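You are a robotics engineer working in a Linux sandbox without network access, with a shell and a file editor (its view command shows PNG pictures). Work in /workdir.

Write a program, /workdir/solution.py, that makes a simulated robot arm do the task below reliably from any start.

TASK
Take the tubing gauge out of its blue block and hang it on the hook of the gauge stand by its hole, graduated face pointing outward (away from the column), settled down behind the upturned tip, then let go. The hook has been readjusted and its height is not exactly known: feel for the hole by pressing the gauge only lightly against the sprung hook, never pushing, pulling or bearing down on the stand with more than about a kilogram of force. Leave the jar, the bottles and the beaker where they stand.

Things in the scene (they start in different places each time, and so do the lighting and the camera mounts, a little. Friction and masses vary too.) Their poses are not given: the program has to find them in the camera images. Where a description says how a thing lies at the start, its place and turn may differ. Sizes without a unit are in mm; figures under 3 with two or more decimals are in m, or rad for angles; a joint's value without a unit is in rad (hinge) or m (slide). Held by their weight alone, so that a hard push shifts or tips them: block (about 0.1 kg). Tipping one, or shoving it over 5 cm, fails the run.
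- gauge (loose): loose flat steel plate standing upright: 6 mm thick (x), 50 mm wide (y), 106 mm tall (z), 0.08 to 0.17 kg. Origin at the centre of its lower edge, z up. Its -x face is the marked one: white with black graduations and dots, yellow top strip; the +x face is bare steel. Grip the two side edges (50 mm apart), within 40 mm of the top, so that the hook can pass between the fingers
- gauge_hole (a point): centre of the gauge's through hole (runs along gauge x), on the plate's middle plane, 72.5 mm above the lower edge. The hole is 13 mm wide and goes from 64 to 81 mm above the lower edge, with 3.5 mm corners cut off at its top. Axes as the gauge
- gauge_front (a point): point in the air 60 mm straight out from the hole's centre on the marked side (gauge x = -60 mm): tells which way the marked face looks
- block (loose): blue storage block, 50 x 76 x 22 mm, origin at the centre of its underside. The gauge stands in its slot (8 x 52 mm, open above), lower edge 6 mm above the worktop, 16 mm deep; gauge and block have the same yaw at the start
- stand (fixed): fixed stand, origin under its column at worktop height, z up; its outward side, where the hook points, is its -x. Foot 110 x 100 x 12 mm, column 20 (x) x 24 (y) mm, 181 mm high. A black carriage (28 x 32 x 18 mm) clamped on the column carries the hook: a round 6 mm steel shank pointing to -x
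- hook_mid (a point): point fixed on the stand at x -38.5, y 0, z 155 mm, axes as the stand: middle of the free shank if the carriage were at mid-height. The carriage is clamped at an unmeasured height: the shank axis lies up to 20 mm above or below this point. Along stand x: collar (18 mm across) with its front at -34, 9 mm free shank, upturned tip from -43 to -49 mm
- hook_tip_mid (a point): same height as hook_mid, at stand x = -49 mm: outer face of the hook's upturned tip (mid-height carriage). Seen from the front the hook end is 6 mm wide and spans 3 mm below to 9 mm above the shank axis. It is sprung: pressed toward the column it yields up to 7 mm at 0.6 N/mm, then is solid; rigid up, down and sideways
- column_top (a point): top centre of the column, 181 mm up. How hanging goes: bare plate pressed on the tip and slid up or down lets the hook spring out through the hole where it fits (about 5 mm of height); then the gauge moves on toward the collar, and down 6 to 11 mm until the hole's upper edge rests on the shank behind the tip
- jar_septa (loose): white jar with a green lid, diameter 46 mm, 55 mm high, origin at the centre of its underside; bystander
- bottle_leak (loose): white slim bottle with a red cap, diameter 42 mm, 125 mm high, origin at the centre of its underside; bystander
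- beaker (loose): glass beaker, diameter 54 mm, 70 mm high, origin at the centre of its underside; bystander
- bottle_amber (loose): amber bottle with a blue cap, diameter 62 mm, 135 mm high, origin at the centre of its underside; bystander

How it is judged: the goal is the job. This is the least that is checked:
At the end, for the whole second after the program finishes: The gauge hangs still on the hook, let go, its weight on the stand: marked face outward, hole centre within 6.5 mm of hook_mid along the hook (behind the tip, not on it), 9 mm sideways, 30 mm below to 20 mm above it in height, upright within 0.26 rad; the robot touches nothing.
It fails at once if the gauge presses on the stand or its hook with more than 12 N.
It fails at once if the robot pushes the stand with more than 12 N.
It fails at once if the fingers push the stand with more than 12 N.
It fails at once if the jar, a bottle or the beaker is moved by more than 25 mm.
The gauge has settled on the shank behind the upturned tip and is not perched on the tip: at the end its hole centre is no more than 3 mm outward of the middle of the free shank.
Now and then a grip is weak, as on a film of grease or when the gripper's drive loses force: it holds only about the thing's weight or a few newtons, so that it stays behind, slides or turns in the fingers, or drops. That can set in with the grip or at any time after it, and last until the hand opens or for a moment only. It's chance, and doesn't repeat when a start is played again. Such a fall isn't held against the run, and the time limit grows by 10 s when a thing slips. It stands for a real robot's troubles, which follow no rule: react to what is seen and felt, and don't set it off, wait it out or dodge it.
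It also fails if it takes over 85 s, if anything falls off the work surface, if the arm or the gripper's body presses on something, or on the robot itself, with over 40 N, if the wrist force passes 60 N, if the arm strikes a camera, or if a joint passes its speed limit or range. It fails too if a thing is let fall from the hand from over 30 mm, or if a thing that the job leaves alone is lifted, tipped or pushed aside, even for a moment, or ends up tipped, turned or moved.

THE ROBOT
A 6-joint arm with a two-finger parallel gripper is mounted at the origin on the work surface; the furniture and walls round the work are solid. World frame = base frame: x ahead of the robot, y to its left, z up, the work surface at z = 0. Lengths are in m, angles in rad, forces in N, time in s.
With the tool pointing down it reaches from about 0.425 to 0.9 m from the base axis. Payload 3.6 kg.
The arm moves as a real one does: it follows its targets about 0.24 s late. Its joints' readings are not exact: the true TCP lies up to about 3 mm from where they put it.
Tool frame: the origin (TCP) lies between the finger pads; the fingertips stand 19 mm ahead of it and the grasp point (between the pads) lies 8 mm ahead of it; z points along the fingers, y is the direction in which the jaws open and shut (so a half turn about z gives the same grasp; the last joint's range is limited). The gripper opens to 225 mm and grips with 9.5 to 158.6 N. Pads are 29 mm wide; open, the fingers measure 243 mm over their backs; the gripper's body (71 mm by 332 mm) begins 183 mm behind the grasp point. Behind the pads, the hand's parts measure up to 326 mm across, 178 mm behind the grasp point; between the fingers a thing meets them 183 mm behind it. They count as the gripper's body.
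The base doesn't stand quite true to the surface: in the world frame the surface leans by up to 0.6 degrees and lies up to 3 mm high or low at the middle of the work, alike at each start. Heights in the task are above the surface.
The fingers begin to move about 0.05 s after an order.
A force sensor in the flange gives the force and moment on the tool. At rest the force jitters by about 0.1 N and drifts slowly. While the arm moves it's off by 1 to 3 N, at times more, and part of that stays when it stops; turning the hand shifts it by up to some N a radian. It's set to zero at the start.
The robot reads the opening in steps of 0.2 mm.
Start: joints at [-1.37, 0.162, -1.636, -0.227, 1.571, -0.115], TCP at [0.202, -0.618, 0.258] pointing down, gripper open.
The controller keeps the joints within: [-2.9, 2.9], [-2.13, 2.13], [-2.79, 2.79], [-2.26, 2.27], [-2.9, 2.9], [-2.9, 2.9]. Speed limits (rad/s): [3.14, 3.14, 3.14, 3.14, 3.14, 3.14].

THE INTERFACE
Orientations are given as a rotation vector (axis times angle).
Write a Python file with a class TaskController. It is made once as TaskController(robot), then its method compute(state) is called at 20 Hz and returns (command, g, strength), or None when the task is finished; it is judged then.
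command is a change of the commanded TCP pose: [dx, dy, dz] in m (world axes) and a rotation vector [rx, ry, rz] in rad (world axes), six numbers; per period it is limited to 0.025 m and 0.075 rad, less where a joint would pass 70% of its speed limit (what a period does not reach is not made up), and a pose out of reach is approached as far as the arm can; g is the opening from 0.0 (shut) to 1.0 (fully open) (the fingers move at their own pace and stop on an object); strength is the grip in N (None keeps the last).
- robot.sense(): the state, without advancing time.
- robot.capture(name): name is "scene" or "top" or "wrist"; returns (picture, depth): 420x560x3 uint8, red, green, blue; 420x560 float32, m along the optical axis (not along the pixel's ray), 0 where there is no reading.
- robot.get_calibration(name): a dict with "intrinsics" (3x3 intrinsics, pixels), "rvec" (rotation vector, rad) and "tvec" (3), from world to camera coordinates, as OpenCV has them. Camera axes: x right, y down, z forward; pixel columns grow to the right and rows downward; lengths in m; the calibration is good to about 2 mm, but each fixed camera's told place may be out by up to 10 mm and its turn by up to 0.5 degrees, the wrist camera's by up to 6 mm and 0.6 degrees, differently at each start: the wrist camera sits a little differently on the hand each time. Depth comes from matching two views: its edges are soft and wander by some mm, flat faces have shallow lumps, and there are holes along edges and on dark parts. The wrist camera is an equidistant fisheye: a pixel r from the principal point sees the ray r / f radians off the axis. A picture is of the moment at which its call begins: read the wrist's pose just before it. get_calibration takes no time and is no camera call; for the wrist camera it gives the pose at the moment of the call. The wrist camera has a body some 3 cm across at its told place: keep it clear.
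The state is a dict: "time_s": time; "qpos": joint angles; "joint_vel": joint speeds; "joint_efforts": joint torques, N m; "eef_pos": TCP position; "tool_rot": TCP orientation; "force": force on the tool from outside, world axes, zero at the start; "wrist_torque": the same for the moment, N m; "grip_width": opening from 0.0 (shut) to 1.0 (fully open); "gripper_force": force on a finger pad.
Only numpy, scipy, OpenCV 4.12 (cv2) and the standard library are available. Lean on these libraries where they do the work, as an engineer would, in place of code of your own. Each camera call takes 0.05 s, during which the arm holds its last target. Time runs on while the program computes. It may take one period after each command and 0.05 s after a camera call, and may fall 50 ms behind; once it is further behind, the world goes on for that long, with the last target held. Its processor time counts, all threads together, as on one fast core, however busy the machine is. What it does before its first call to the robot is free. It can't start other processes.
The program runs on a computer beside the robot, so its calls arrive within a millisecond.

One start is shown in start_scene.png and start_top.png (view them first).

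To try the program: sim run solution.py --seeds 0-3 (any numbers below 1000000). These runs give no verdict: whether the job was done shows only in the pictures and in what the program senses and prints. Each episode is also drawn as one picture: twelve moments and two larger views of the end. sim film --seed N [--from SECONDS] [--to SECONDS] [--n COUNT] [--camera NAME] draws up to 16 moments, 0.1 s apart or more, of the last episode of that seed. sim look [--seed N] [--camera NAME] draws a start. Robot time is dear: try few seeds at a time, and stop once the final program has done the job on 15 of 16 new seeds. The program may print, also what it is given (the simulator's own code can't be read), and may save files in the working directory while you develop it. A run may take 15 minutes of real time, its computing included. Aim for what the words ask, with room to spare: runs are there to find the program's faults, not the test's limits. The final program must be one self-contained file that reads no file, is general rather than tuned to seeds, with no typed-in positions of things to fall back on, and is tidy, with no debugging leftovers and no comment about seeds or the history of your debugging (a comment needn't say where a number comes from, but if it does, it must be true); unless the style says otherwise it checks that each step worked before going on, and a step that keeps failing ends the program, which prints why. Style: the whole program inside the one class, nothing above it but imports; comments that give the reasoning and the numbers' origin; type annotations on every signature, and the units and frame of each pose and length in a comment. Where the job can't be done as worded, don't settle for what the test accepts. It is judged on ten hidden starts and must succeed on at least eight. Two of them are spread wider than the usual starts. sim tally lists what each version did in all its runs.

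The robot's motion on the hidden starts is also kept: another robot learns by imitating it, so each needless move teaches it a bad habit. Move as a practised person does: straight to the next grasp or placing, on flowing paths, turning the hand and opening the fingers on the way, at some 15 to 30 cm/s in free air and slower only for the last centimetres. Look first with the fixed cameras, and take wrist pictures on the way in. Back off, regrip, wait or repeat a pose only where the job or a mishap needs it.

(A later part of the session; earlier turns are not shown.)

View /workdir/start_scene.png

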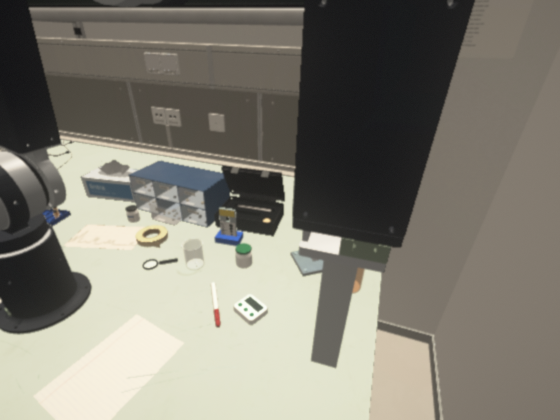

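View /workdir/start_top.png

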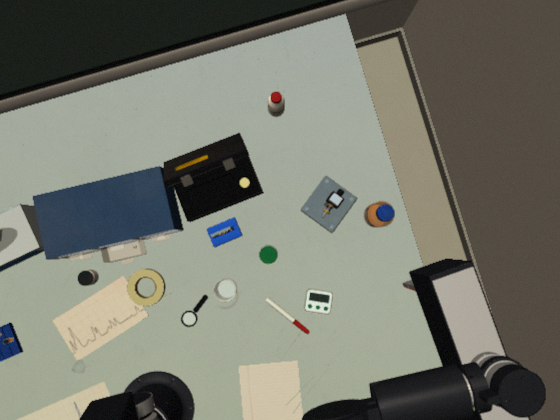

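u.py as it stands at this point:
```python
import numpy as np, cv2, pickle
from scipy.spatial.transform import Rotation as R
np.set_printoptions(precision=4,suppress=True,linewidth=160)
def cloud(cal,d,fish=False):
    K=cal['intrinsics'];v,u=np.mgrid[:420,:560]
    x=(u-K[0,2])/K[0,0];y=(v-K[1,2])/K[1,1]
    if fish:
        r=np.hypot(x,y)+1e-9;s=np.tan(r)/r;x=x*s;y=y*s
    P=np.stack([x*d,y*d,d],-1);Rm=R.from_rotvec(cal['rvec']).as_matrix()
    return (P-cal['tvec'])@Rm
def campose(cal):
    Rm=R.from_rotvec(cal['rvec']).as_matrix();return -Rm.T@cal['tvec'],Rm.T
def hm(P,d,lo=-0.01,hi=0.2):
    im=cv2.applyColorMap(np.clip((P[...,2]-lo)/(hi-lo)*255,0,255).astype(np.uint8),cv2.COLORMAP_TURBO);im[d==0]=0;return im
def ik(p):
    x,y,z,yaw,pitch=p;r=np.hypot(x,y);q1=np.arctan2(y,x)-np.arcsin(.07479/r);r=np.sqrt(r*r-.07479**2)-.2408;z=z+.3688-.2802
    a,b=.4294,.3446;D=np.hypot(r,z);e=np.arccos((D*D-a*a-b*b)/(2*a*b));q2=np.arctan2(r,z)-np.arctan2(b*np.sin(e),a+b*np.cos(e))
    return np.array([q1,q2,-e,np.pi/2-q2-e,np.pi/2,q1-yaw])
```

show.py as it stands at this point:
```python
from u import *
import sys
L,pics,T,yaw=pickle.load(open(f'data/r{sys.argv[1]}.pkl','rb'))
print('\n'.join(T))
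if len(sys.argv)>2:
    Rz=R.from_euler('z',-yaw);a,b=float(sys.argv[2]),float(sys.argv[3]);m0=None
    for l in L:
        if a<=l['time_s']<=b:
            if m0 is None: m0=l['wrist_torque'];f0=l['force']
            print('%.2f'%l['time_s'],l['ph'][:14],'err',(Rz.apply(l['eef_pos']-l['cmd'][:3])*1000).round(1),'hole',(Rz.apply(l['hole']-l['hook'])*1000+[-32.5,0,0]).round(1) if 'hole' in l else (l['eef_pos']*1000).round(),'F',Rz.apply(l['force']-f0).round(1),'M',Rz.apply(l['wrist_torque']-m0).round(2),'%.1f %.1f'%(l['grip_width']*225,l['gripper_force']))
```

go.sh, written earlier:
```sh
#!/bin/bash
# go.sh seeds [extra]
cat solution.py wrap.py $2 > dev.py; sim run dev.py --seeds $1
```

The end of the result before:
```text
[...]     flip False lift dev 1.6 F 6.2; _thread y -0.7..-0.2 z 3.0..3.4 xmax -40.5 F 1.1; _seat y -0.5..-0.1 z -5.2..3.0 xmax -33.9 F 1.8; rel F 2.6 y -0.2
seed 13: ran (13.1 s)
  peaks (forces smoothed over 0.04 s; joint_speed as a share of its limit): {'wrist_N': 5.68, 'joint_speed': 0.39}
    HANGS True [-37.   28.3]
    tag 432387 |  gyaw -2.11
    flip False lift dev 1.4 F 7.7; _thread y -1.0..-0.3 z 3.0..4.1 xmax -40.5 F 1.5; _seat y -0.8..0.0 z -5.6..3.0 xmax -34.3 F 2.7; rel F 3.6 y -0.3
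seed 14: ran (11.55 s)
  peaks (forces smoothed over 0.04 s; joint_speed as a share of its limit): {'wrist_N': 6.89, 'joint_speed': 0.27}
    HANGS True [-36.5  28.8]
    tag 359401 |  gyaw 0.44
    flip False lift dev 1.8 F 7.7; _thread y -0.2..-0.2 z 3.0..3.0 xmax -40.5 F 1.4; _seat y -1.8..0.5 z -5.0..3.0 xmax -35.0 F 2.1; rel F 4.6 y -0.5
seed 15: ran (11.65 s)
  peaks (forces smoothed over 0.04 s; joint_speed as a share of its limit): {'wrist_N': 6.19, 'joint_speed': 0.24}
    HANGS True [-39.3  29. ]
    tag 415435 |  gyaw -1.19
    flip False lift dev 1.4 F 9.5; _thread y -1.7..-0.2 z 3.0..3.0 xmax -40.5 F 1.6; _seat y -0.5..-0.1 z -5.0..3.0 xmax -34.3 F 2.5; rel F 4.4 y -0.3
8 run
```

```bash
cd /workdir; cat > v7.py <<'E'
from u import *
import glob
for f in sorted(glob.glob('data/r*.pkl')):
    L,pics,T,yaw=pickle.load(open(f,'rb'))
    g=[l['gripper_force'] for l in L if l['ph'] in('_carry','_line_up','_thread','_seat')]
    P=np.array([l['eef_pos'] for l in L]);t=np.array([l['time_s'] for l in L]);v=np.linalg.norm(np.diff(P,axis=0),axis=1)/np.diff(t)
    print(f,round(min(g),1),sum('grip False' in x for x in T),sum('gauge True' in x for x in T),[x[:4] for x in T if 'PHASE' in x])
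print(' '.join('%d'%(x*1000) for x in v))
E
python3 v7.py; sim film --seed 14 --from 9.0 --to 11.5 --n 16 --camera wrist
```

```text
data/r338360.pkl 40.0 0 5 ['0.00', '2.35', '3.45', '3.65', '4.30', '5.25', '6.20', '8.00', '9.40', '10.4']
data/r349319.pkl 12.0 0 4 ['0.00', '2.35', '3.45', '3.65', '4.35', '6.20', '7.15', '8.95', '10.4', '11.4']
data/r359401.pkl 40.0 0 4 ['0.00', '2.30', '3.40', '3.60', '4.25', '5.00', '6.00', '7.80', '9.20', '10.2']
data/r380442.pkl 40.0 0 2 ['0.00', '2.75', '3.80', '4.00', '4.65', '5.55', '6.50', '8.30', '9.80', '10.8']
data/r411431.pkl 40.0 0 5 ['0.00', '2.55', '3.65', '3.85', '4.50', '5.25', '6.25', '8.05', '9.50', '10.5']
data/r415435.pkl 40.0 0 2 ['0.00', '2.55', '3.55', '3.75', '4.40', '5.15', '6.15', '7.95', '9.35', '10.3']
data/r423355.pkl 40.0 0 3 ['0.00', '2.55', '3.65', '3.85', '4.50', '5.25', '6.25', '8.05', '9.45', '10.4']
data/r432387.pkl 40.0 0 5 ['0.00', '2.75', '3.75', '3.95', '4.60', '6.30', '7.45', '9.25', '10.7', '11.7']
0 0 0 0 17 36 64 90 103 118 135 152 168 184 200 214 227 239 250 259 267 273 278 282 285 287 289 295 296 294 290 288 280 236 216 212 203 173 164 165 161 133 121 120 125 108 98 94 88 81 81 85 91 93 94 98 103 107 109 108 104 95 82 66 51 38 27 19 13 8 3 0 2 0 4 4 6 18 41 71 90 95 84 86 82 84 90 93 82 77 71 65 64 70 72 71 67 70 76 81 74 77 83 88 80 82 86 89 79 78 80 83 84 84 73 73 74 66 67 67 68 75 73 62 59 53 43 36 26 17 15 14 14 15 16 17 17 17 17 17 17 17 17 11 8 9 10 12 13 12 12 13 13 13 13 13 14 15 16 16 17 17 17 16 13 10 7 7 9 8 7 7 6 5 15 14 11 10 9 9 18 18 16 14 12 10 8 7 6 5 5 2 3 2 4 4 0 0 0 26 43 54 105 131 136 128 123 118 109 99 85 67 50
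picture: /workdir/pics/part_0_14.png
```

View /workdir/pics/part_0_14.png

```bash
cd /workdir; python3 show.py 349319 3.4 10.6 | awk 'NF<14 || NR%2==0' | cut -c1-150
```

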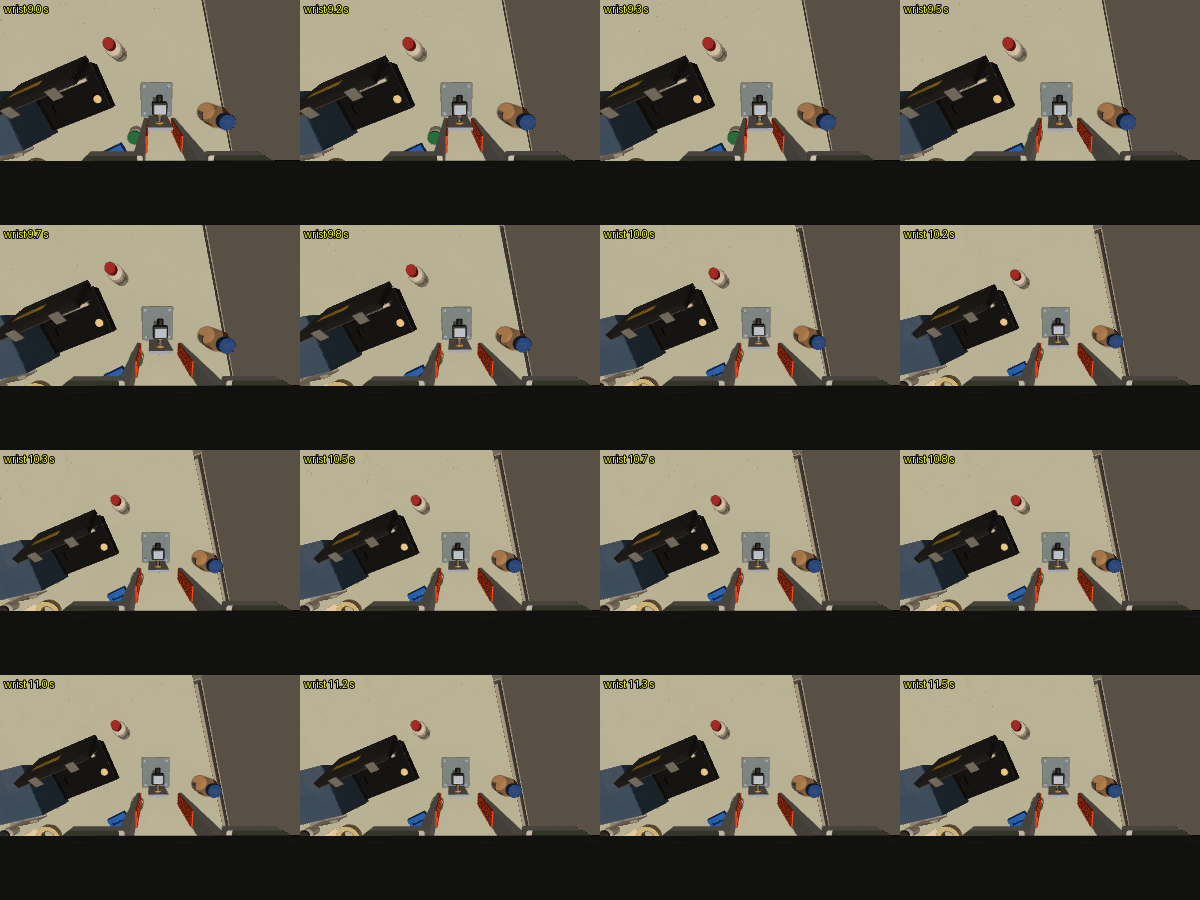

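```text
0.00 mount [ 2.3 -1.7  0. ]
0.00 PHASE _reach
1.35 gauge False [ 349.  -263.2  112. ] -2.243 0 at [ -69.8 -178.5  110.3  488.1    7.1]
1.85 gauge True [ 348.2 -271.   113.3] -2.243 -0.0 at [-25.8 -61.   90.5 188.1   0.3]
2.35 gauge True [ 348.2 -270.1  113.8] -2.243 -0.033 at [-1.3 -8.6 40.9 21.8  1.4]
2.35 PHASE _grasp
3.45 PHASE _grasp/_close
3.65 PHASE _lift
4.15 grip True [-0.5  0.  17.8] 0.012 40.0 49.5
4.35 grip True [-0.6  0.  18. ] 0.012 40.0 49.5
4.35 PHASE _carry
4.60 grip True [-0.4  0.  17.8] 0.009 40.0 49.5
4.60 hook False [ 519.5 -319.9  155. ]
4.85 grip True [-0.6  0.  17.6] 0.005 40.0 49.5
4.85 hook True [ 521.6 -327.1  141.6]
5.10 grip True [-0.5  0.  18. ] 0.013 40.0 49.5
5.10 hook True [ 521.2 -326.9  142.1]
5.35 grip True [-0.6  0.  17.9] 0.011 12.3 49.8
5.35 hook True [ 521.1 -326.5  141.8]
5.60 grip True [-0.6  0.  18.1] 0.012 12.0 49.8
5.60 hook True [ 520.9 -325.7  141.6]
5.85 grip True [-0.5  0.  17.8] 0.007 12.0 49.8
5.85 hook True [ 520.6 -325.5  141.4]
6.10 grip True [-0.4  0.  18. ] 0.008 12.0 49.8
6.10 hook True [ 520.2 -325.4  141.3]
6.20 PHASE _line_up
6.35 grip True [-0.6  0.  17.9] 0.011 12.0 49.8
6.35 hook True [ 520.  -325.1  141.5]
6.55 grip True [-0.4  0.  17.8] 0.005 12.0 49.8
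6.55 hook True [ 519.7 -325.4  141.5]
6.75 grip True [-0.5  0.  17.8] 0.012 12.0 49.8
6.75 hook True [ 519.7 -325.2  141.4]
6.95 grip True [-0.4  0.  17.8] 0.012 12.0 49.8
6.95 hook True [ 519.6 -325.3  141.1]
7.15 grip True [-0.5  0.  18. ] 0.012 12.0 49.8
7.15 hook True [ 519.5 -325.3  141.3]
7.15 PHASE _thread
8.95 PHASE _seat
10.40 PHASE _let_go
11.40 PHASE 
3.40 _grasp err [ 1.2 -0.4  4.3] hole [ 349. -271.  101.] F [0. 0. 0.] M [0. 0. 0.] 63.9 0.0
3.50 _grasp/_close err [ 0.5 -0.1  1.7] hole [ 349. -271.   99.] F [-0.8 -0.3  0.7] M [ 0.   -0.03 -0.01] 63.9 0.0
3.60 _grasp/_close err [-0.4  0.1 -1.1] hole [ 349. -270.   98.] F [-0.5  0.5  1.1] M [ 0.01  0.06 -0.01] 55.6 0.0
3.70 _lift err [-1.4  0.3 -3.7] hole [ 349. -270.   98.] F [0.1 0.3 0.7] M [-0.08 -0.07  0.01] 49.5 40.0
3.80 _lift err [-2.3  0.5 -6.7] hole [ 349. -270.   98.] F [0.6 0.1 1. ] M [-0.13 -0.19  0.  ] 49.5 40.0
3.90 _lift err [ -3.4   0.6 -13.5] hole [ 348. -270.   98.] F [1.1 0.1 5.2] M [-0.15 -0.78  0.02] 49.5 40.0
4.00 _lift err [ -4.4   0.9 -22.2] hole [ 348. -269.   99.] F [-1.   0.1 -2.5] M [ 0.02 -0.05 -0.03] 49.5 40.0
4.10 _lift err [ -3.3   0.7 -28.1] hole [ 348. -270.  105.] F [-0.7  0.1 -1.3] M [ 0.02 -0.03 -0.02] 49.5 40.0
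4.25 _lift err [ -1.2   0.2 -27.3] hole [ 350. -271.  118.] F [-0.2  1.2 -0.5] M [-0.03 -0.06  0.  ] 49.5 40.0
4.35 _carry err [ -1.2   0.  -30.8] hole [ 350. -272.  126.] F [-0.4  0.6 -1.9] M [-0.   -0.03 -0.02] 49.5 40.0
4.50 _carry err [ -2.4  -0.8 -26.6] hole [ 350. -272.  140.] F [-0.9 -0.2 -1.1] M [-0.01 -0.04 -0.01] 49.5 40.0
4.60 _carry err [ -5.   -2.2 -23.5] hole [ 351. -272.  148.] F [-1.  -0.6 -0.7] M [-0.   -0.01 -0.04] 49.5 40.0
4.75 _carry err [ -7.3  -3.6 -12.5] hole [ 353. -272.  160.] F [-0.4  0.  -0.4] M [-0.04  0.01  0.  ] 49.5 40.0
4.85 _carry err [-10.4  -5.3  -6.8] hole [ 355. -273.  166.] F [-0.3 -0.9  0.4] M [-0.02  0.02 -0.04] 49.5 40.0
5.00 _carry err [-12.5  -5.6  -0.7] hole [ 360. -273.  172.] F [-0.7 -0.7  0.2] M [ 0.02  0.14 -0.02] 49.5 40.0
5.10 _carry err [-16.3  -6.3   1.5] hole [ 364. -274.  175.] F [-0.9 -1.7 -0.2] M [ 0.02  0.04 -0.04] 49.5 40.0
5.25 _carry err [-18.6  -5.7   1.7] hole [ 371. -275.  175.] F [-0.3 -0.8 -0.2] M [ 0.02  0.02 -0.03] 49.5 40.0
5.35 _carry err [-22.7  -6.4   1. ] hole [ 376. -275.  175.] F [-0.5 -1.  -0.2] M [ 0.02  0.03 -0.02] 49.8 12.3
5.50 _carry err [-22.2  -6.5   0.5] hole [ 385. -277.  174.] F [-0.2 -1.5 -0.9] M [ 0.05  0.01 -0.03] 49.8 12.0
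5.60 _carry err [-23.2  -8.4   0.5] hole [ 391. -279.  175.] F [-0.  -2.6 -1.2] M [ 0.06  0.03 -0.04] 49.8 12.0
5.75 _carry err [-20.4  -8.6   0.6] hole [ 402. -281.  175.] F [ 0.1 -2.3 -0.8] M [ 0.05  0.   -0.03] 49.8 12.0
5.85 _carry err [-21.2  -9.6   0.9] hole [ 408. -282.  175.] F [ 1.2 -2.5  0.3] M [ 0.04  0.03 -0.02] 49.8 12.0
6.00 _carry err [-18.4  -8.7   3. ] hole [ 418. -283.  176.] F [-0.  -2.8 -1.1] M [ 0.08  0.01 -0.03] 49.8 12.0
6.10 _carry err [-18.4  -8.8   5.7] hole [ 424. -283.  176.] F [ 1.1 -2.5  1.4] M [ 0.08  0.05 -0.05] 49.8 12.0
6.25 _line_up err [-16.9  -7.1   7.5] hole [ 433. -284.  174.] F [ 0.  -2.6 -0.3] M [ 0.1   0.03 -0.05] 49.8 12.0
6.35 _line_up err [-20.3  -6.6   8.8] hole [ 438. -284.  173.] F [ 1.2 -2.6 -0.5] M [ 0.09  0.09 -0.06] 49.8 12.0
6.50 _line_up err [-21.3  -4.7   7.2] hole [ 447. -285.  169.] F [ 0.6 -3.5 -0.8] M [ 0.13  0.1  -0.05] 49.8 12.0
6.65 _line_up err [-20.9  -2.7   4.5] hole [ 456. -288.  166.] F [ 1.9 -3.4  0.8] M [ 0.15  0.   -0.05] 49.8 12.0
6.75 _line_up err [-22.6  -1.5   3.2] hole [ 461. -290.  165.] F [ 0.7 -2.2  1.2] M [ 0.15  0.17 -0.05] 49.8 12.0
6.90 _line_up err [-18.9  -0.8   2.2] hole [ 471. -295.  164.] F [ 1.1 -1.6 -0.1] M [ 0.09  0.05 -0.04] 49.8 12.0
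7.05 _line_up err [-14.8  -0.7   1.4] hole [ 479. -300.  163.] F [ 2.5 -1.7 -1. ] M [ 0.08  0.02 -0.05] 49.8 12.0
7.15 _thread err [-13.3  -0.6   1.1] hole [ 484. -303.  163.] F [ 1.4 -3.6 -1.1] M [ 0.1   0.08 -0.08] 49.8 12.0
7.30 _thread err [-8.  -0.5  0.7] hole [-67.9  -0.5   3. ] F [ 1.2 -3.4 -0. ] M [ 0.13  0.02 -0.04] 49.8 12.0
7.40 _thread err [-5.9 -0.5  0.5] hole [-64.3  -0.6   3. ] F [ 2.2 -2.6 -0. ] M [ 0.1   0.07 -0.06] 49.8 12.0
7.50 _thread err [-4.4 -0.6  0.7] hole [-61.5  -0.6   3.2] F [ 1.7 -2.8 -0.1] M [ 0.12  0.06 -0.05] 49.8 12.0
7.60 _thread err [-3.5 -0.7  1. ] hole [-59.1  -0.7   3.4] F [ 2.  -2.4  0.3] M [ 0.07  0.08 -0.05] 49.8 12.0
7.70 _thread err [-3.  -0.7  1.2] hole [-57.2  -0.7   3.7] F [ 2.1 -2.7 -0.4] M [ 0.11  0.1  -0.08] 49.8 12.0
7.80 _thread err [-2.6 -0.7  1.4] hole [-55.4  -0.8   3.9] F [ 1.3 -2.4 -0.1] M [ 0.09  0.09 -0.05] 49.8 12.0
7.90 _thread err [-2.4 -0.8  1.5] hole [-53.8  -0.8   4. ] F [ 2.3 -3.2 -0.1] M [ 0.11  0.1  -0.08] 49.8 12.0
8.00 _thread err [-3.1 -0.7  1. ] hole [-53.1  -0.7   3.5] F [ 1.7 -2.9 -0.1] M [ 0.12  0.1  -0.06] 49.8 12.0
8.10 _thread err [-3.3 -0.5  0.8] hole [-52.   -0.5   3.3] F [ 1.2 -2.9 -0.5] M [ 0.12  0.09 -0.05] 49.8 12.0
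8.20 _thread err [-3.5 -0.3  0.7] hole [-50.7  -0.3   3.2] F [ 2.4 -2.6 -1.2] M [ 0.09  0.12 -0.08] 49.8 12.0
8.30 _thread err [-3.6 -0.3  0.6] hole [-49.4  -0.3   3.1] F [ 1.5 -3.4 -0.6] M [ 0.11  0.08 -0.07] 49.8 12.0
8.40 _thread err [-3.6 -0.2  0.6] hole [-48.1  -0.2   3.1] F [ 1.7 -2.9 -0.5] M [ 0.09  0.09 -0.06] 49.8 12.0
8.50 _thread err [-3.9 -0.2  0.6] hole [-46.7  -0.2   3.1] F [ 1.7 -2.  -1. ] M [ 0.04  0.1  -0.05] 49.8 12.0
8.60 _thread err [-4.3 -0.2  0.6] hole [-45.4  -0.2   3.1] F [ 1.2 -2.3 -0.7] M [ 0.06  0.07 -0.03] 49.8 12.0
8.70 _thread err [-4.6 -0.2  0.5] hole [-43.8  -0.2   3. ] F [ 1.6 -2.4 -0.3] M [ 0.09  0.09 -0.05] 49.8 12.0
8.80 _thread err [-4.7 -0.2  0.5] hole [-42.2  -0.2   3. ] F [ 1.4 -2.5 -0.4] M [ 0.09  0.09 -0.07] 49.8 12.0
8.90 _thread err [-3.8 -0.2  0.5] hole [-40.5  -0.2   3. ] F [ 0.6 -2.9 -0.4] M [ 0.09  0.04 -0.02] 49.8 12.0
9.00 _seat err [-2.1 -0.2  1.3] hole [-38.8  -0.2   3. ] F [ 1.8 -2.2 -0. ] M [ 0.1   0.05 -0.04] 49.8 12.0
9.10 _seat err [-1.  -0.2  2. ] hole [-37.6  -0.2   2.9] F [ 1.9 -2.4  0.9] M [ 0.1   0.03 -0.05] 49.8 12.0
9.20 _seat err [-0.7 -0.2  2.2] hole [-37.4  -0.2   2.3] F [ 2.  -2.8  0.7] M [ 0.13  0.06 -0.05] 49.8 12.0
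9.30 _seat err [-0.9 -0.1  2.1] hole [-37.6  -0.1   1.4] F [ 1.9 -2.4  0.2] M [ 0.11  0.08 -0.08] 49.8 12.0
9.40 _seat err [-1.  -0.1  2.2] hole [-37.7  -0.1   0.7] F [ 1.9 -2.9 -0. ] M [ 0.12  0.06 -0.07] 49.8 12.0
9.50 _seat err [-0.3 -0.2  2.9] hole [-37.   -0.2   0.6] F [ 1.9 -2.8  0.4] M [ 0.14  0.16 -0.08] 49.8 12.0
9.60 _seat err [ 1.2 -0.3  4.1] hole [-35.5  -0.3   1. ] F [ 1.2 -2.5 -0.2] M [ 0.11  0.26 -0.06] 49.8 12.0
9.70 _seat err [ 2.3 -0.5  5.1] hole [-34.3  -0.5   1.2] F [ 1.  -2.6 -0.5] M [ 0.12  0.33 -0.05] 49.8 12.0
9.80 _seat err [ 2.4 -0.5  5.1] hole [-34.2  -0.5   0.4] F [ 1.  -3.1  0.1] M [ 0.14  0.25 -0.04] 49.8 12.0
9.90 _seat err [ 1.5 -0.4  4.1] hole [-35.1  -0.4  -1.4] F [ 1.8 -3.4 -0.6] M [ 0.11  0.15 -0.07] 49.8 12.0
10.00 _seat err [ 1.  -0.3  3.2] hole [-35.7  -0.3  -2.7] F [ 1.3 -2.3 -0.2] M [ 0.07  0.07 -0.04] 49.8 12.0
10.10 _seat err [ 0.6 -0.3  2.5] hole [-36.   -0.3  -3.8] F [ 1.6 -2.4 -1.3] M [ 0.07  0.09 -0.07] 49.8 12.0
10.20 _seat err [ 0.5 -0.2  2.2] hole [-36.1  -0.2  -4.5] F [ 2.  -2.3  0.9] M [ 0.08  0.14 -0.08] 49.8 12.0
10.30 _seat err [ 0.6 -0.3  2.2] hole [-36.1  -0.3  -4.9] F [ 2.1 -1.9  1. ] M [ 0.09  0.14 -0.08] 49.8 12.0
10.40 _let_go err [ 0.5 -0.2  0.8] hole [-36.2  -0.2  -5.5] F [ 2.2 -2.7  2. ] M [ 0.08  0.1  -0.08] 49.8 12.0
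10.50 _let_go err [ 0.3 -0.2 -0.7] hole [-36.4  -0.2  -6.1] F [ 1.8 -2.8  0.1] M [ 0.08  0.13 -0.08] 52.8 0.0
10.60 _let_go err [ 0.2 -0.2 -7.6] hole [-36.5  -0.2  -6.2] F [ 1.8 -3.   0.4] M [ 0.07  0.1  -0.05] 64.4 0.0
```

```bash
cd /workdir; cat > x1.py <<'E'

class _X(TaskController):
    def _job(s):
        s._survey();s._calibrate_wrist(s._look('wrist'))
        yield from s._reach()
        s._stroke(s.goal - np.r_[0, 0, 0.056, 0, 0], 0.7);s.opening=.053
        yield from s._finish();yield from s._ticks(8)
        o=[]
        for w in np.r_[np.arange(50.4,48.9,-.1),np.arange(49,50.4,.2)]:
            s.opening=w/1000;yield from s._ticks(3);o.append('%.1f:%.1f/%.1f'%(w,s.state['gripper_force'],s._width()*1e3))
        print(*o)
        s.flipped=False;s.hole=np.array([0,0,.0165]);s.lean=0
        s._stroke(s.goal+[0,0,.009,0,0],.5)
        yield from s._close();yield from s._lift()
        s.holding=False;t0=s.clock;g=s._carry()
        for c in g:
            yield c
            if s.clock>t0+.6:break
        s.opening=.052
        yield from s._ticks(3)
        s._halt();s.opening=.16;s._stroke(np.r_[s.goal[:2],.22,s.goal[3:]],.6);yield from s._finish();yield from s._ticks(12)
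        s._look('wrist');s._look('top');s._look('scene')
TaskController=_X
E
rm data/r*; ./go.sh 8-11 x1.py | grep -v -e printed;  cat > v8.py <<'E'
from u import *
import glob
r=[]
for f in sorted(glob.glob('data/r*.pkl')):
    L,pics,T,yaw=pickle.load(open(f,'rb'))
    n,st,cal,im,d=[p for p in pics if p[0]=='wrist'][-1];d=d.astype(np.float32)
    r.append(np.vstack([np.clip(im[:360,40:540,::-1]*1.3,0,255).astype(np.uint8),hm(cloud(cal,d,True),d,-.01,.04)[:360,40:540]]))
cv2.imwrite('a.png',np.hstack(r))
E
python3 v8.py
```

View /workdir/a.png

```text
seed 8: ran (11.35 s)
  peaks (forces smoothed over 0.04 s; joint_speed as a share of its limit): {'wrist_N': 10.99, 'joint_speed': 0.36}
    50.4:0.0/50.8 50.3:0.2/50.3 50.2:0.2/50.2 50.1:0.8/50.2 50.0:2.5/50.0 49.9:4.6/50.0 49.8:7.0/50.0 49.7:9.5/50.0 49.6:12.2/49.8 49.5:14.9/49.8 49.4:17.7/49.8 49.3:20.5/49.8 49.2:23.3/49.7 49.1:26.1/49.7 49.0:28.9/49.7 49.0:28.9/49.7 49.2:23.3/49.7 49.4:17.7/49.8 49.6:12.2/49.8 49.8:7.0/50.0 50.0:2.7/50.0 50.2:0.2/50.2
    tag 423355 |  gyaw -0.91
    flip False lift dev 4.9 F 12.9; 
seed 9: ran (11.35 s)
  peaks (forces smoothed over 0.04 s; joint_speed as a share of its limit): {'wrist_N': 9.37, 'joint_speed': 0.21}
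    50.4:0.1/50.8 50.3:0.2/50.3 50.2:0.2/50.2 50.1:0.5/50.2 50.0:2.1/50.0 49.9:4.3/50.0 49.8:6.7/50.0 49.7:9.3/50.0 49.6:12.1/49.8 49.5:14.9/49.8 49.4:17.7/49.8 49.3:20.5/49.8 49.2:23.3/49.7 49.1:8.8/50.0 49.0:3.4/50.0 49.0:3.4/50.0 49.2:3.4/50.0 49.4:3.4/50.0 49.6:12.0/49.8 49.8:6.6/50.0 50.0:1.8/50.0 50.2:0.1/50.2
    tag 411431 |  gyaw 0.37
    flip False lift dev 4.8 F 11.8; 
seed 10: ran (8.7 s)
  peaks (forces smoothed over 0.04 s; joint_speed as a share of its limit): {'wrist_N': 2.99, 'joint_speed': 0.3}
    Traceback (most recent call last):
      File "/workdir/dev.py", line 663, in compute
        try: o=super().compute(st)
               ~~~~~~~~~~~~~~~^^^^
      File "/workdir/dev.py", line 63, in compute
        return next(self.steps, None)
      File "/workdir/dev.py", line 718, in _job
        yield from s._close();yield from s._lift()
                              ^^^^^^^^^^^^^^^^^^^^
      File "/workdir/dev.py", line 149, in _lift
        raise self.Mishap("the gauge slips and stays in its block")
    program.TaskController.Mishap: the gauge slips and stays in its block
    50.4:0.2/50.8 50.3:0.2/50.3 50.2:0.2/50.2 50.1:0.2/50.2 50.0:1.8/50.0 49.9:4.0/50.0 49.8:6.5/50.0 49.7:9.3/50.0 49.6:12.1/49.8 49.5:14.9/49.8 49.4:17.6/49.8 49.3:20.4/49.8 49.2:23.2/49.7 49.1:26.0/49.7 49.0:28.8/49.7 49.0:28.9/49.7 49.2:23.3/49.7 49.4:17.7/49.8 49.6:12.1/49.8 49.8:6.6/50.0 50.0:1.9/50.0 50.2:0.0/50.2
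    tag 338360 | 0.00:_reach 2.35: 6.80:_close 6.85:_lift 7.35: gyaw 0.47
    flip False lift dev 4.4 F 4.4; 
seed 11: ran (11.6 s)
  peaks (forces smoothed over 0.04 s; joint_speed as a share of its limit): {'wrist_N': 8.89, 'joint_speed': 0.46}
    50.4:0.1/50.8 50.3:0.1/50.3 50.2:0.1/50.2 50.1:0.2/50.2 50.0:1.2/50.0 49.9:3.7/50.0 49.8:6.4/50.0 49.7:9.2/50.0 49.6:12.0/49.8 49.5:14.8/49.8 49.4:17.6/49.8 49.3:20.4/49.8 49.2:23.2/49.7 49.1:8.9/50.0 49.0:3.0/50.0 49.0:3.0/50.0 49.2:3.0/50.0 49.4:3.0/50.0 49.6:11.9/49.8 49.8:6.5/50.0 50.0:1.4/50.0 50.2:0.0/50.2
    tag 380442 |  gyaw -1.68
    flip False lift dev 4.5 F 8.9; 
seed 8 drawn, picture: /workdir/pics/film_31_8.png
seed 9 drawn, picture: /workdir/pics/film_31_9.png
seed 10 drawn, picture: /workdir/pics/film_31_10.png
seed 11 drawn, picture: /workdir/pics/film_31_11.png
4 run
```

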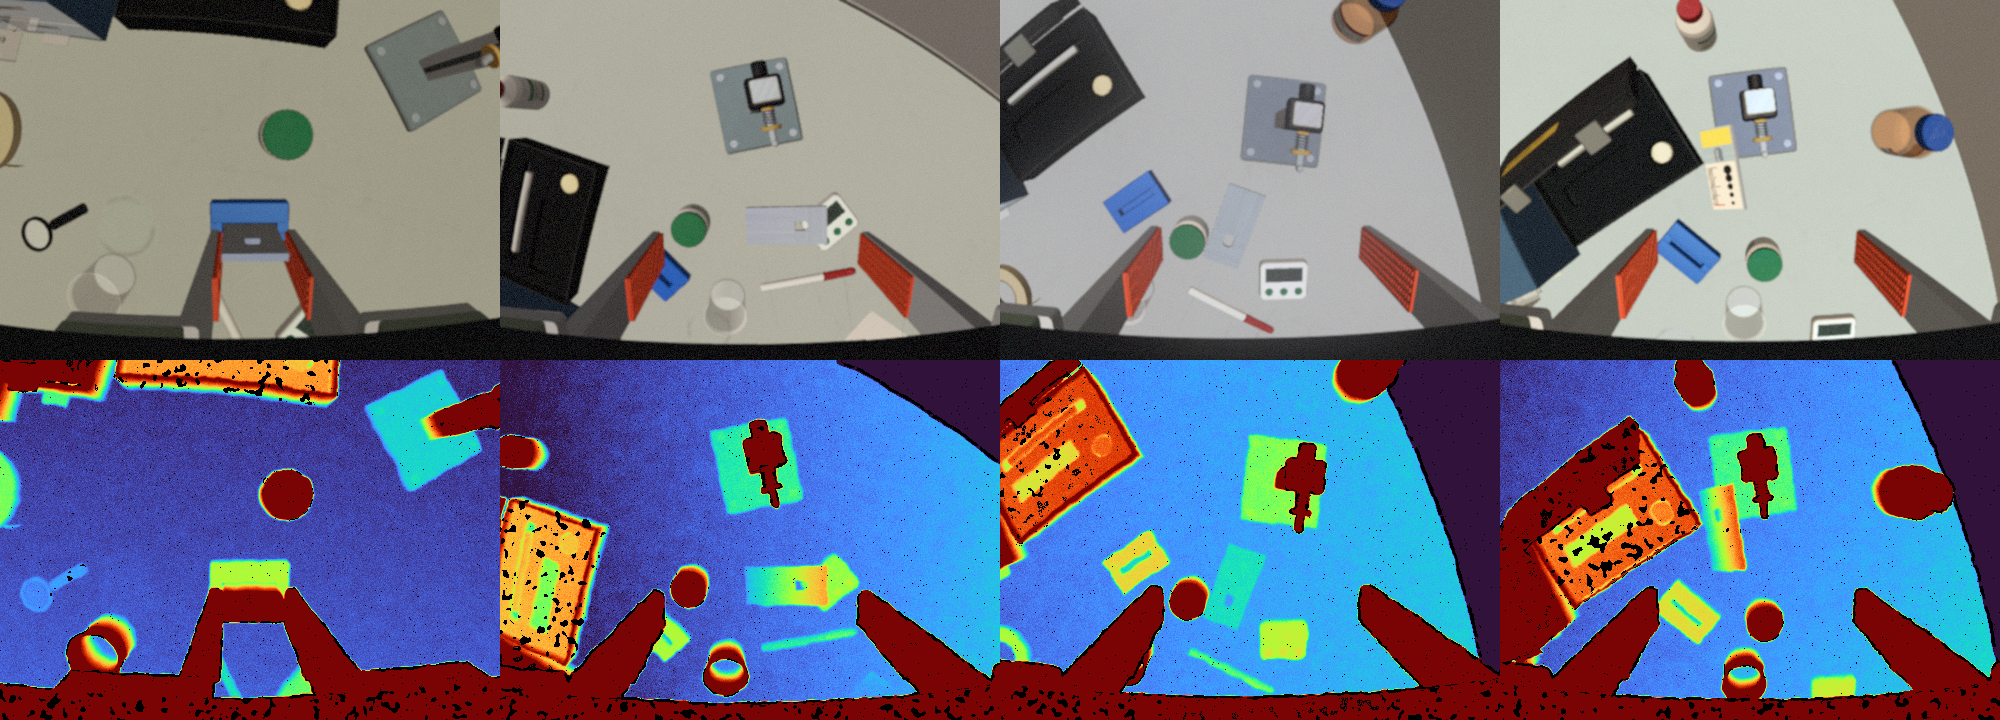

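```bash
cd /workdir; python3 show.py 338360 6.8 7.4 | tail -22; cat > v9.py <<'E'
from u import *
can=np.zeros((700,1600,3),np.uint8)
def tool(st,P): return (P-st['eef_pos'])@R.from_rotvec(st['tool_rot']).as_matrix()
L,pics,T,yaw=pickle.load(open('data/r411431.pkl','rb'))
for (n,st,cal,im,d),c in ((pics[-1],(0,255,0)),(pics[-3],(0,0,255)),(pics[8],(255,255,255))):
    d=d.astype(np.float32);Q=tool(st,cloud(cal,d,n=='wrist'))[d>0];Q=Q[(np.abs(Q[:,0])<.12)&(np.abs(Q[:,1])<.2)&(Q[:,2]<.03)&(Q[:,2]>-.3)];print(n,st['grip_width']*225)
    for k,o in((1,450),(0,1250)):
        can[(620+Q[:,2]*2000).astype(int),(o+Q[:,k]*2000).astype(int)]=c
for z in range(0,300,50): cv2.line(can,(0,620-2*z),(1600,620-2*z),(90,90,90))
for y in range(-200,201,50): cv2.line(can,(450+2*y,0),(450+2*y,700),(90,90,90));cv2.line(can,(1250+y*2,0),(1250+2*y,700),(90,90,90))
cv2.imwrite('a.png',can)
E
python3 v9.py; mkdir -p drops; mv data/r4* data/r38* drops/
```

View /workdir/a.png

```text
1.35 gauge True [ 336.7 -291.4  106.3] 0.467 0.01 at [ -65.2 -165.7  110.3 -848.4    6. ]
1.60 gauge True [ 336.9 -292.1  105.6] 0.467 0.015 at [ -40.2 -107.3  113.  -561.6    4.3]
1.85 gauge True [ 337.7 -291.6  105.7] 0.467 0.019 at [-2.410e+01 -6.060e+01  9.500e+01 -3.252e+02  3.000e-01]
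2.10 gauge True [ 337.6 -291.8  105.8] 0.467 0.04 at [ -11.5  -28.2   66.8 -144.1    0. ]
2.35 gauge True [ 337.6 -291.8  105.6] 0.467 0.009 at [ -2.5  -9.   40.5 -38.4   1.8]
2.35 PHASE 
6.80 PHASE _close
6.85 PHASE _lift
7.35 grip True [-0.4  0.  26.4] -0.016 7.7 50.0
7.35 PHASE 
6.80 _close err [ 0.3 -0.1  0.3] hole [ 338. -292.   89.] F [0. 0. 0.] M [0. 0. 0.] 50.2 0.0
6.85 _lift err [ 0.3 -0.1 -0.4] hole [ 338. -292.   89.] F [-0.2 -0.1  0.2] M [ 0.02  0.01 -0.  ] 50.2 0.0
6.90 _lift err [ 0.3 -0.1 -1.4] hole [ 338. -292.   89.] F [-0.2 -0.2  0.1] M [-0.01 -0.03  0.01] 49.5 40.0
6.95 _lift err [ 0.3 -0.1 -2.6] hole [ 338. -292.   89.] F [-0.3  0.1  0.1] M [-0.02 -0.04  0.01] 49.5 40.0
7.00 _lift err [ 0.3 -0.1 -4.8] hole [ 338. -292.   89.] F [0.  0.  0.3] M [-0.01 -0.04  0.01] 49.5 40.0
7.05 _lift err [ 0.3 -0.1 -8.5] hole [ 338. -292.   89.] F [-0.2  0.2  0.2] M [-0.02 -0.04 -0.  ] 49.5 40.0
7.10 _lift err [  0.2  -0.  -13.6] hole [ 338. -292.   89.] F [ 1.6 -0.9  3.2] M [-0.19 -0.47  0.  ] 49.8 11.2
7.15 _lift err [ -1.4   0.5 -20. ] hole [ 337. -291.   89.] F [ 1.6 -0.4 -0.3] M [-0.22 -0.42 -0.  ] 50.0 8.2
7.20 _lift err [ -3.4   1.1 -26.3] hole [ 335. -289.   89.] F [-1.   0.3 -4.1] M [-0.04 -0.06 -0.  ] 50.0 7.8
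7.25 _lift err [ -3.9   1.2 -30.8] hole [ 335. -289.   91.] F [-0.9 -0.6 -3. ] M [-0.03  0.01 -0.01] 50.0 7.8
7.30 _lift err [ -3.4   1.1 -33.6] hole [ 335. -289.   95.] F [-0.4 -1.1 -1.3] M [ 0.01 -0.01 -0.01] 50.0 7.7
7.35  err [ -2.7   0.9 -28.9] hole [ 336. -290.  100.] F [-1.1 -0.6 -0.3] M [ 0.01 -0.05 -0.03] 50.0 7.7
scene 159.95752912923598
wrist 159.95752912923598
wrist 49.49879925286845
```

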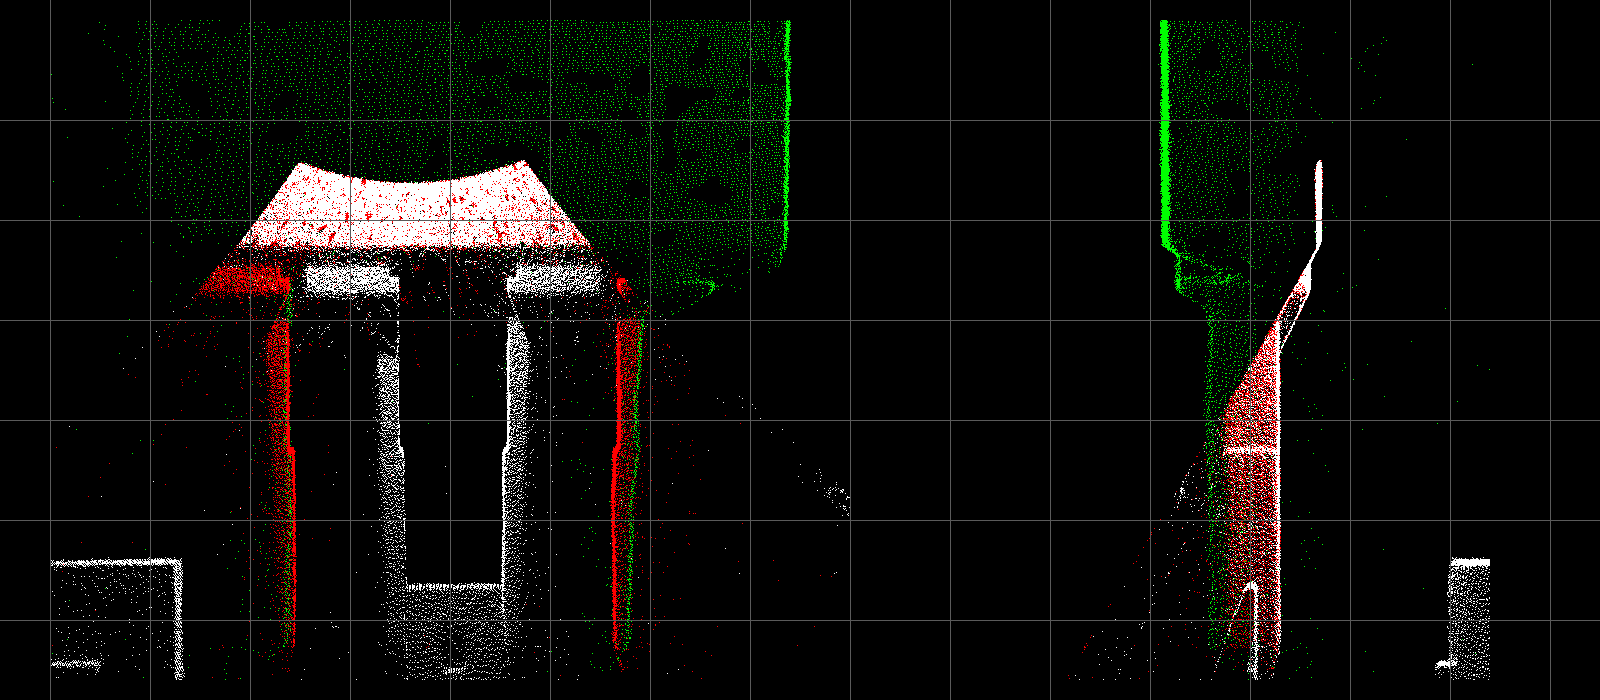

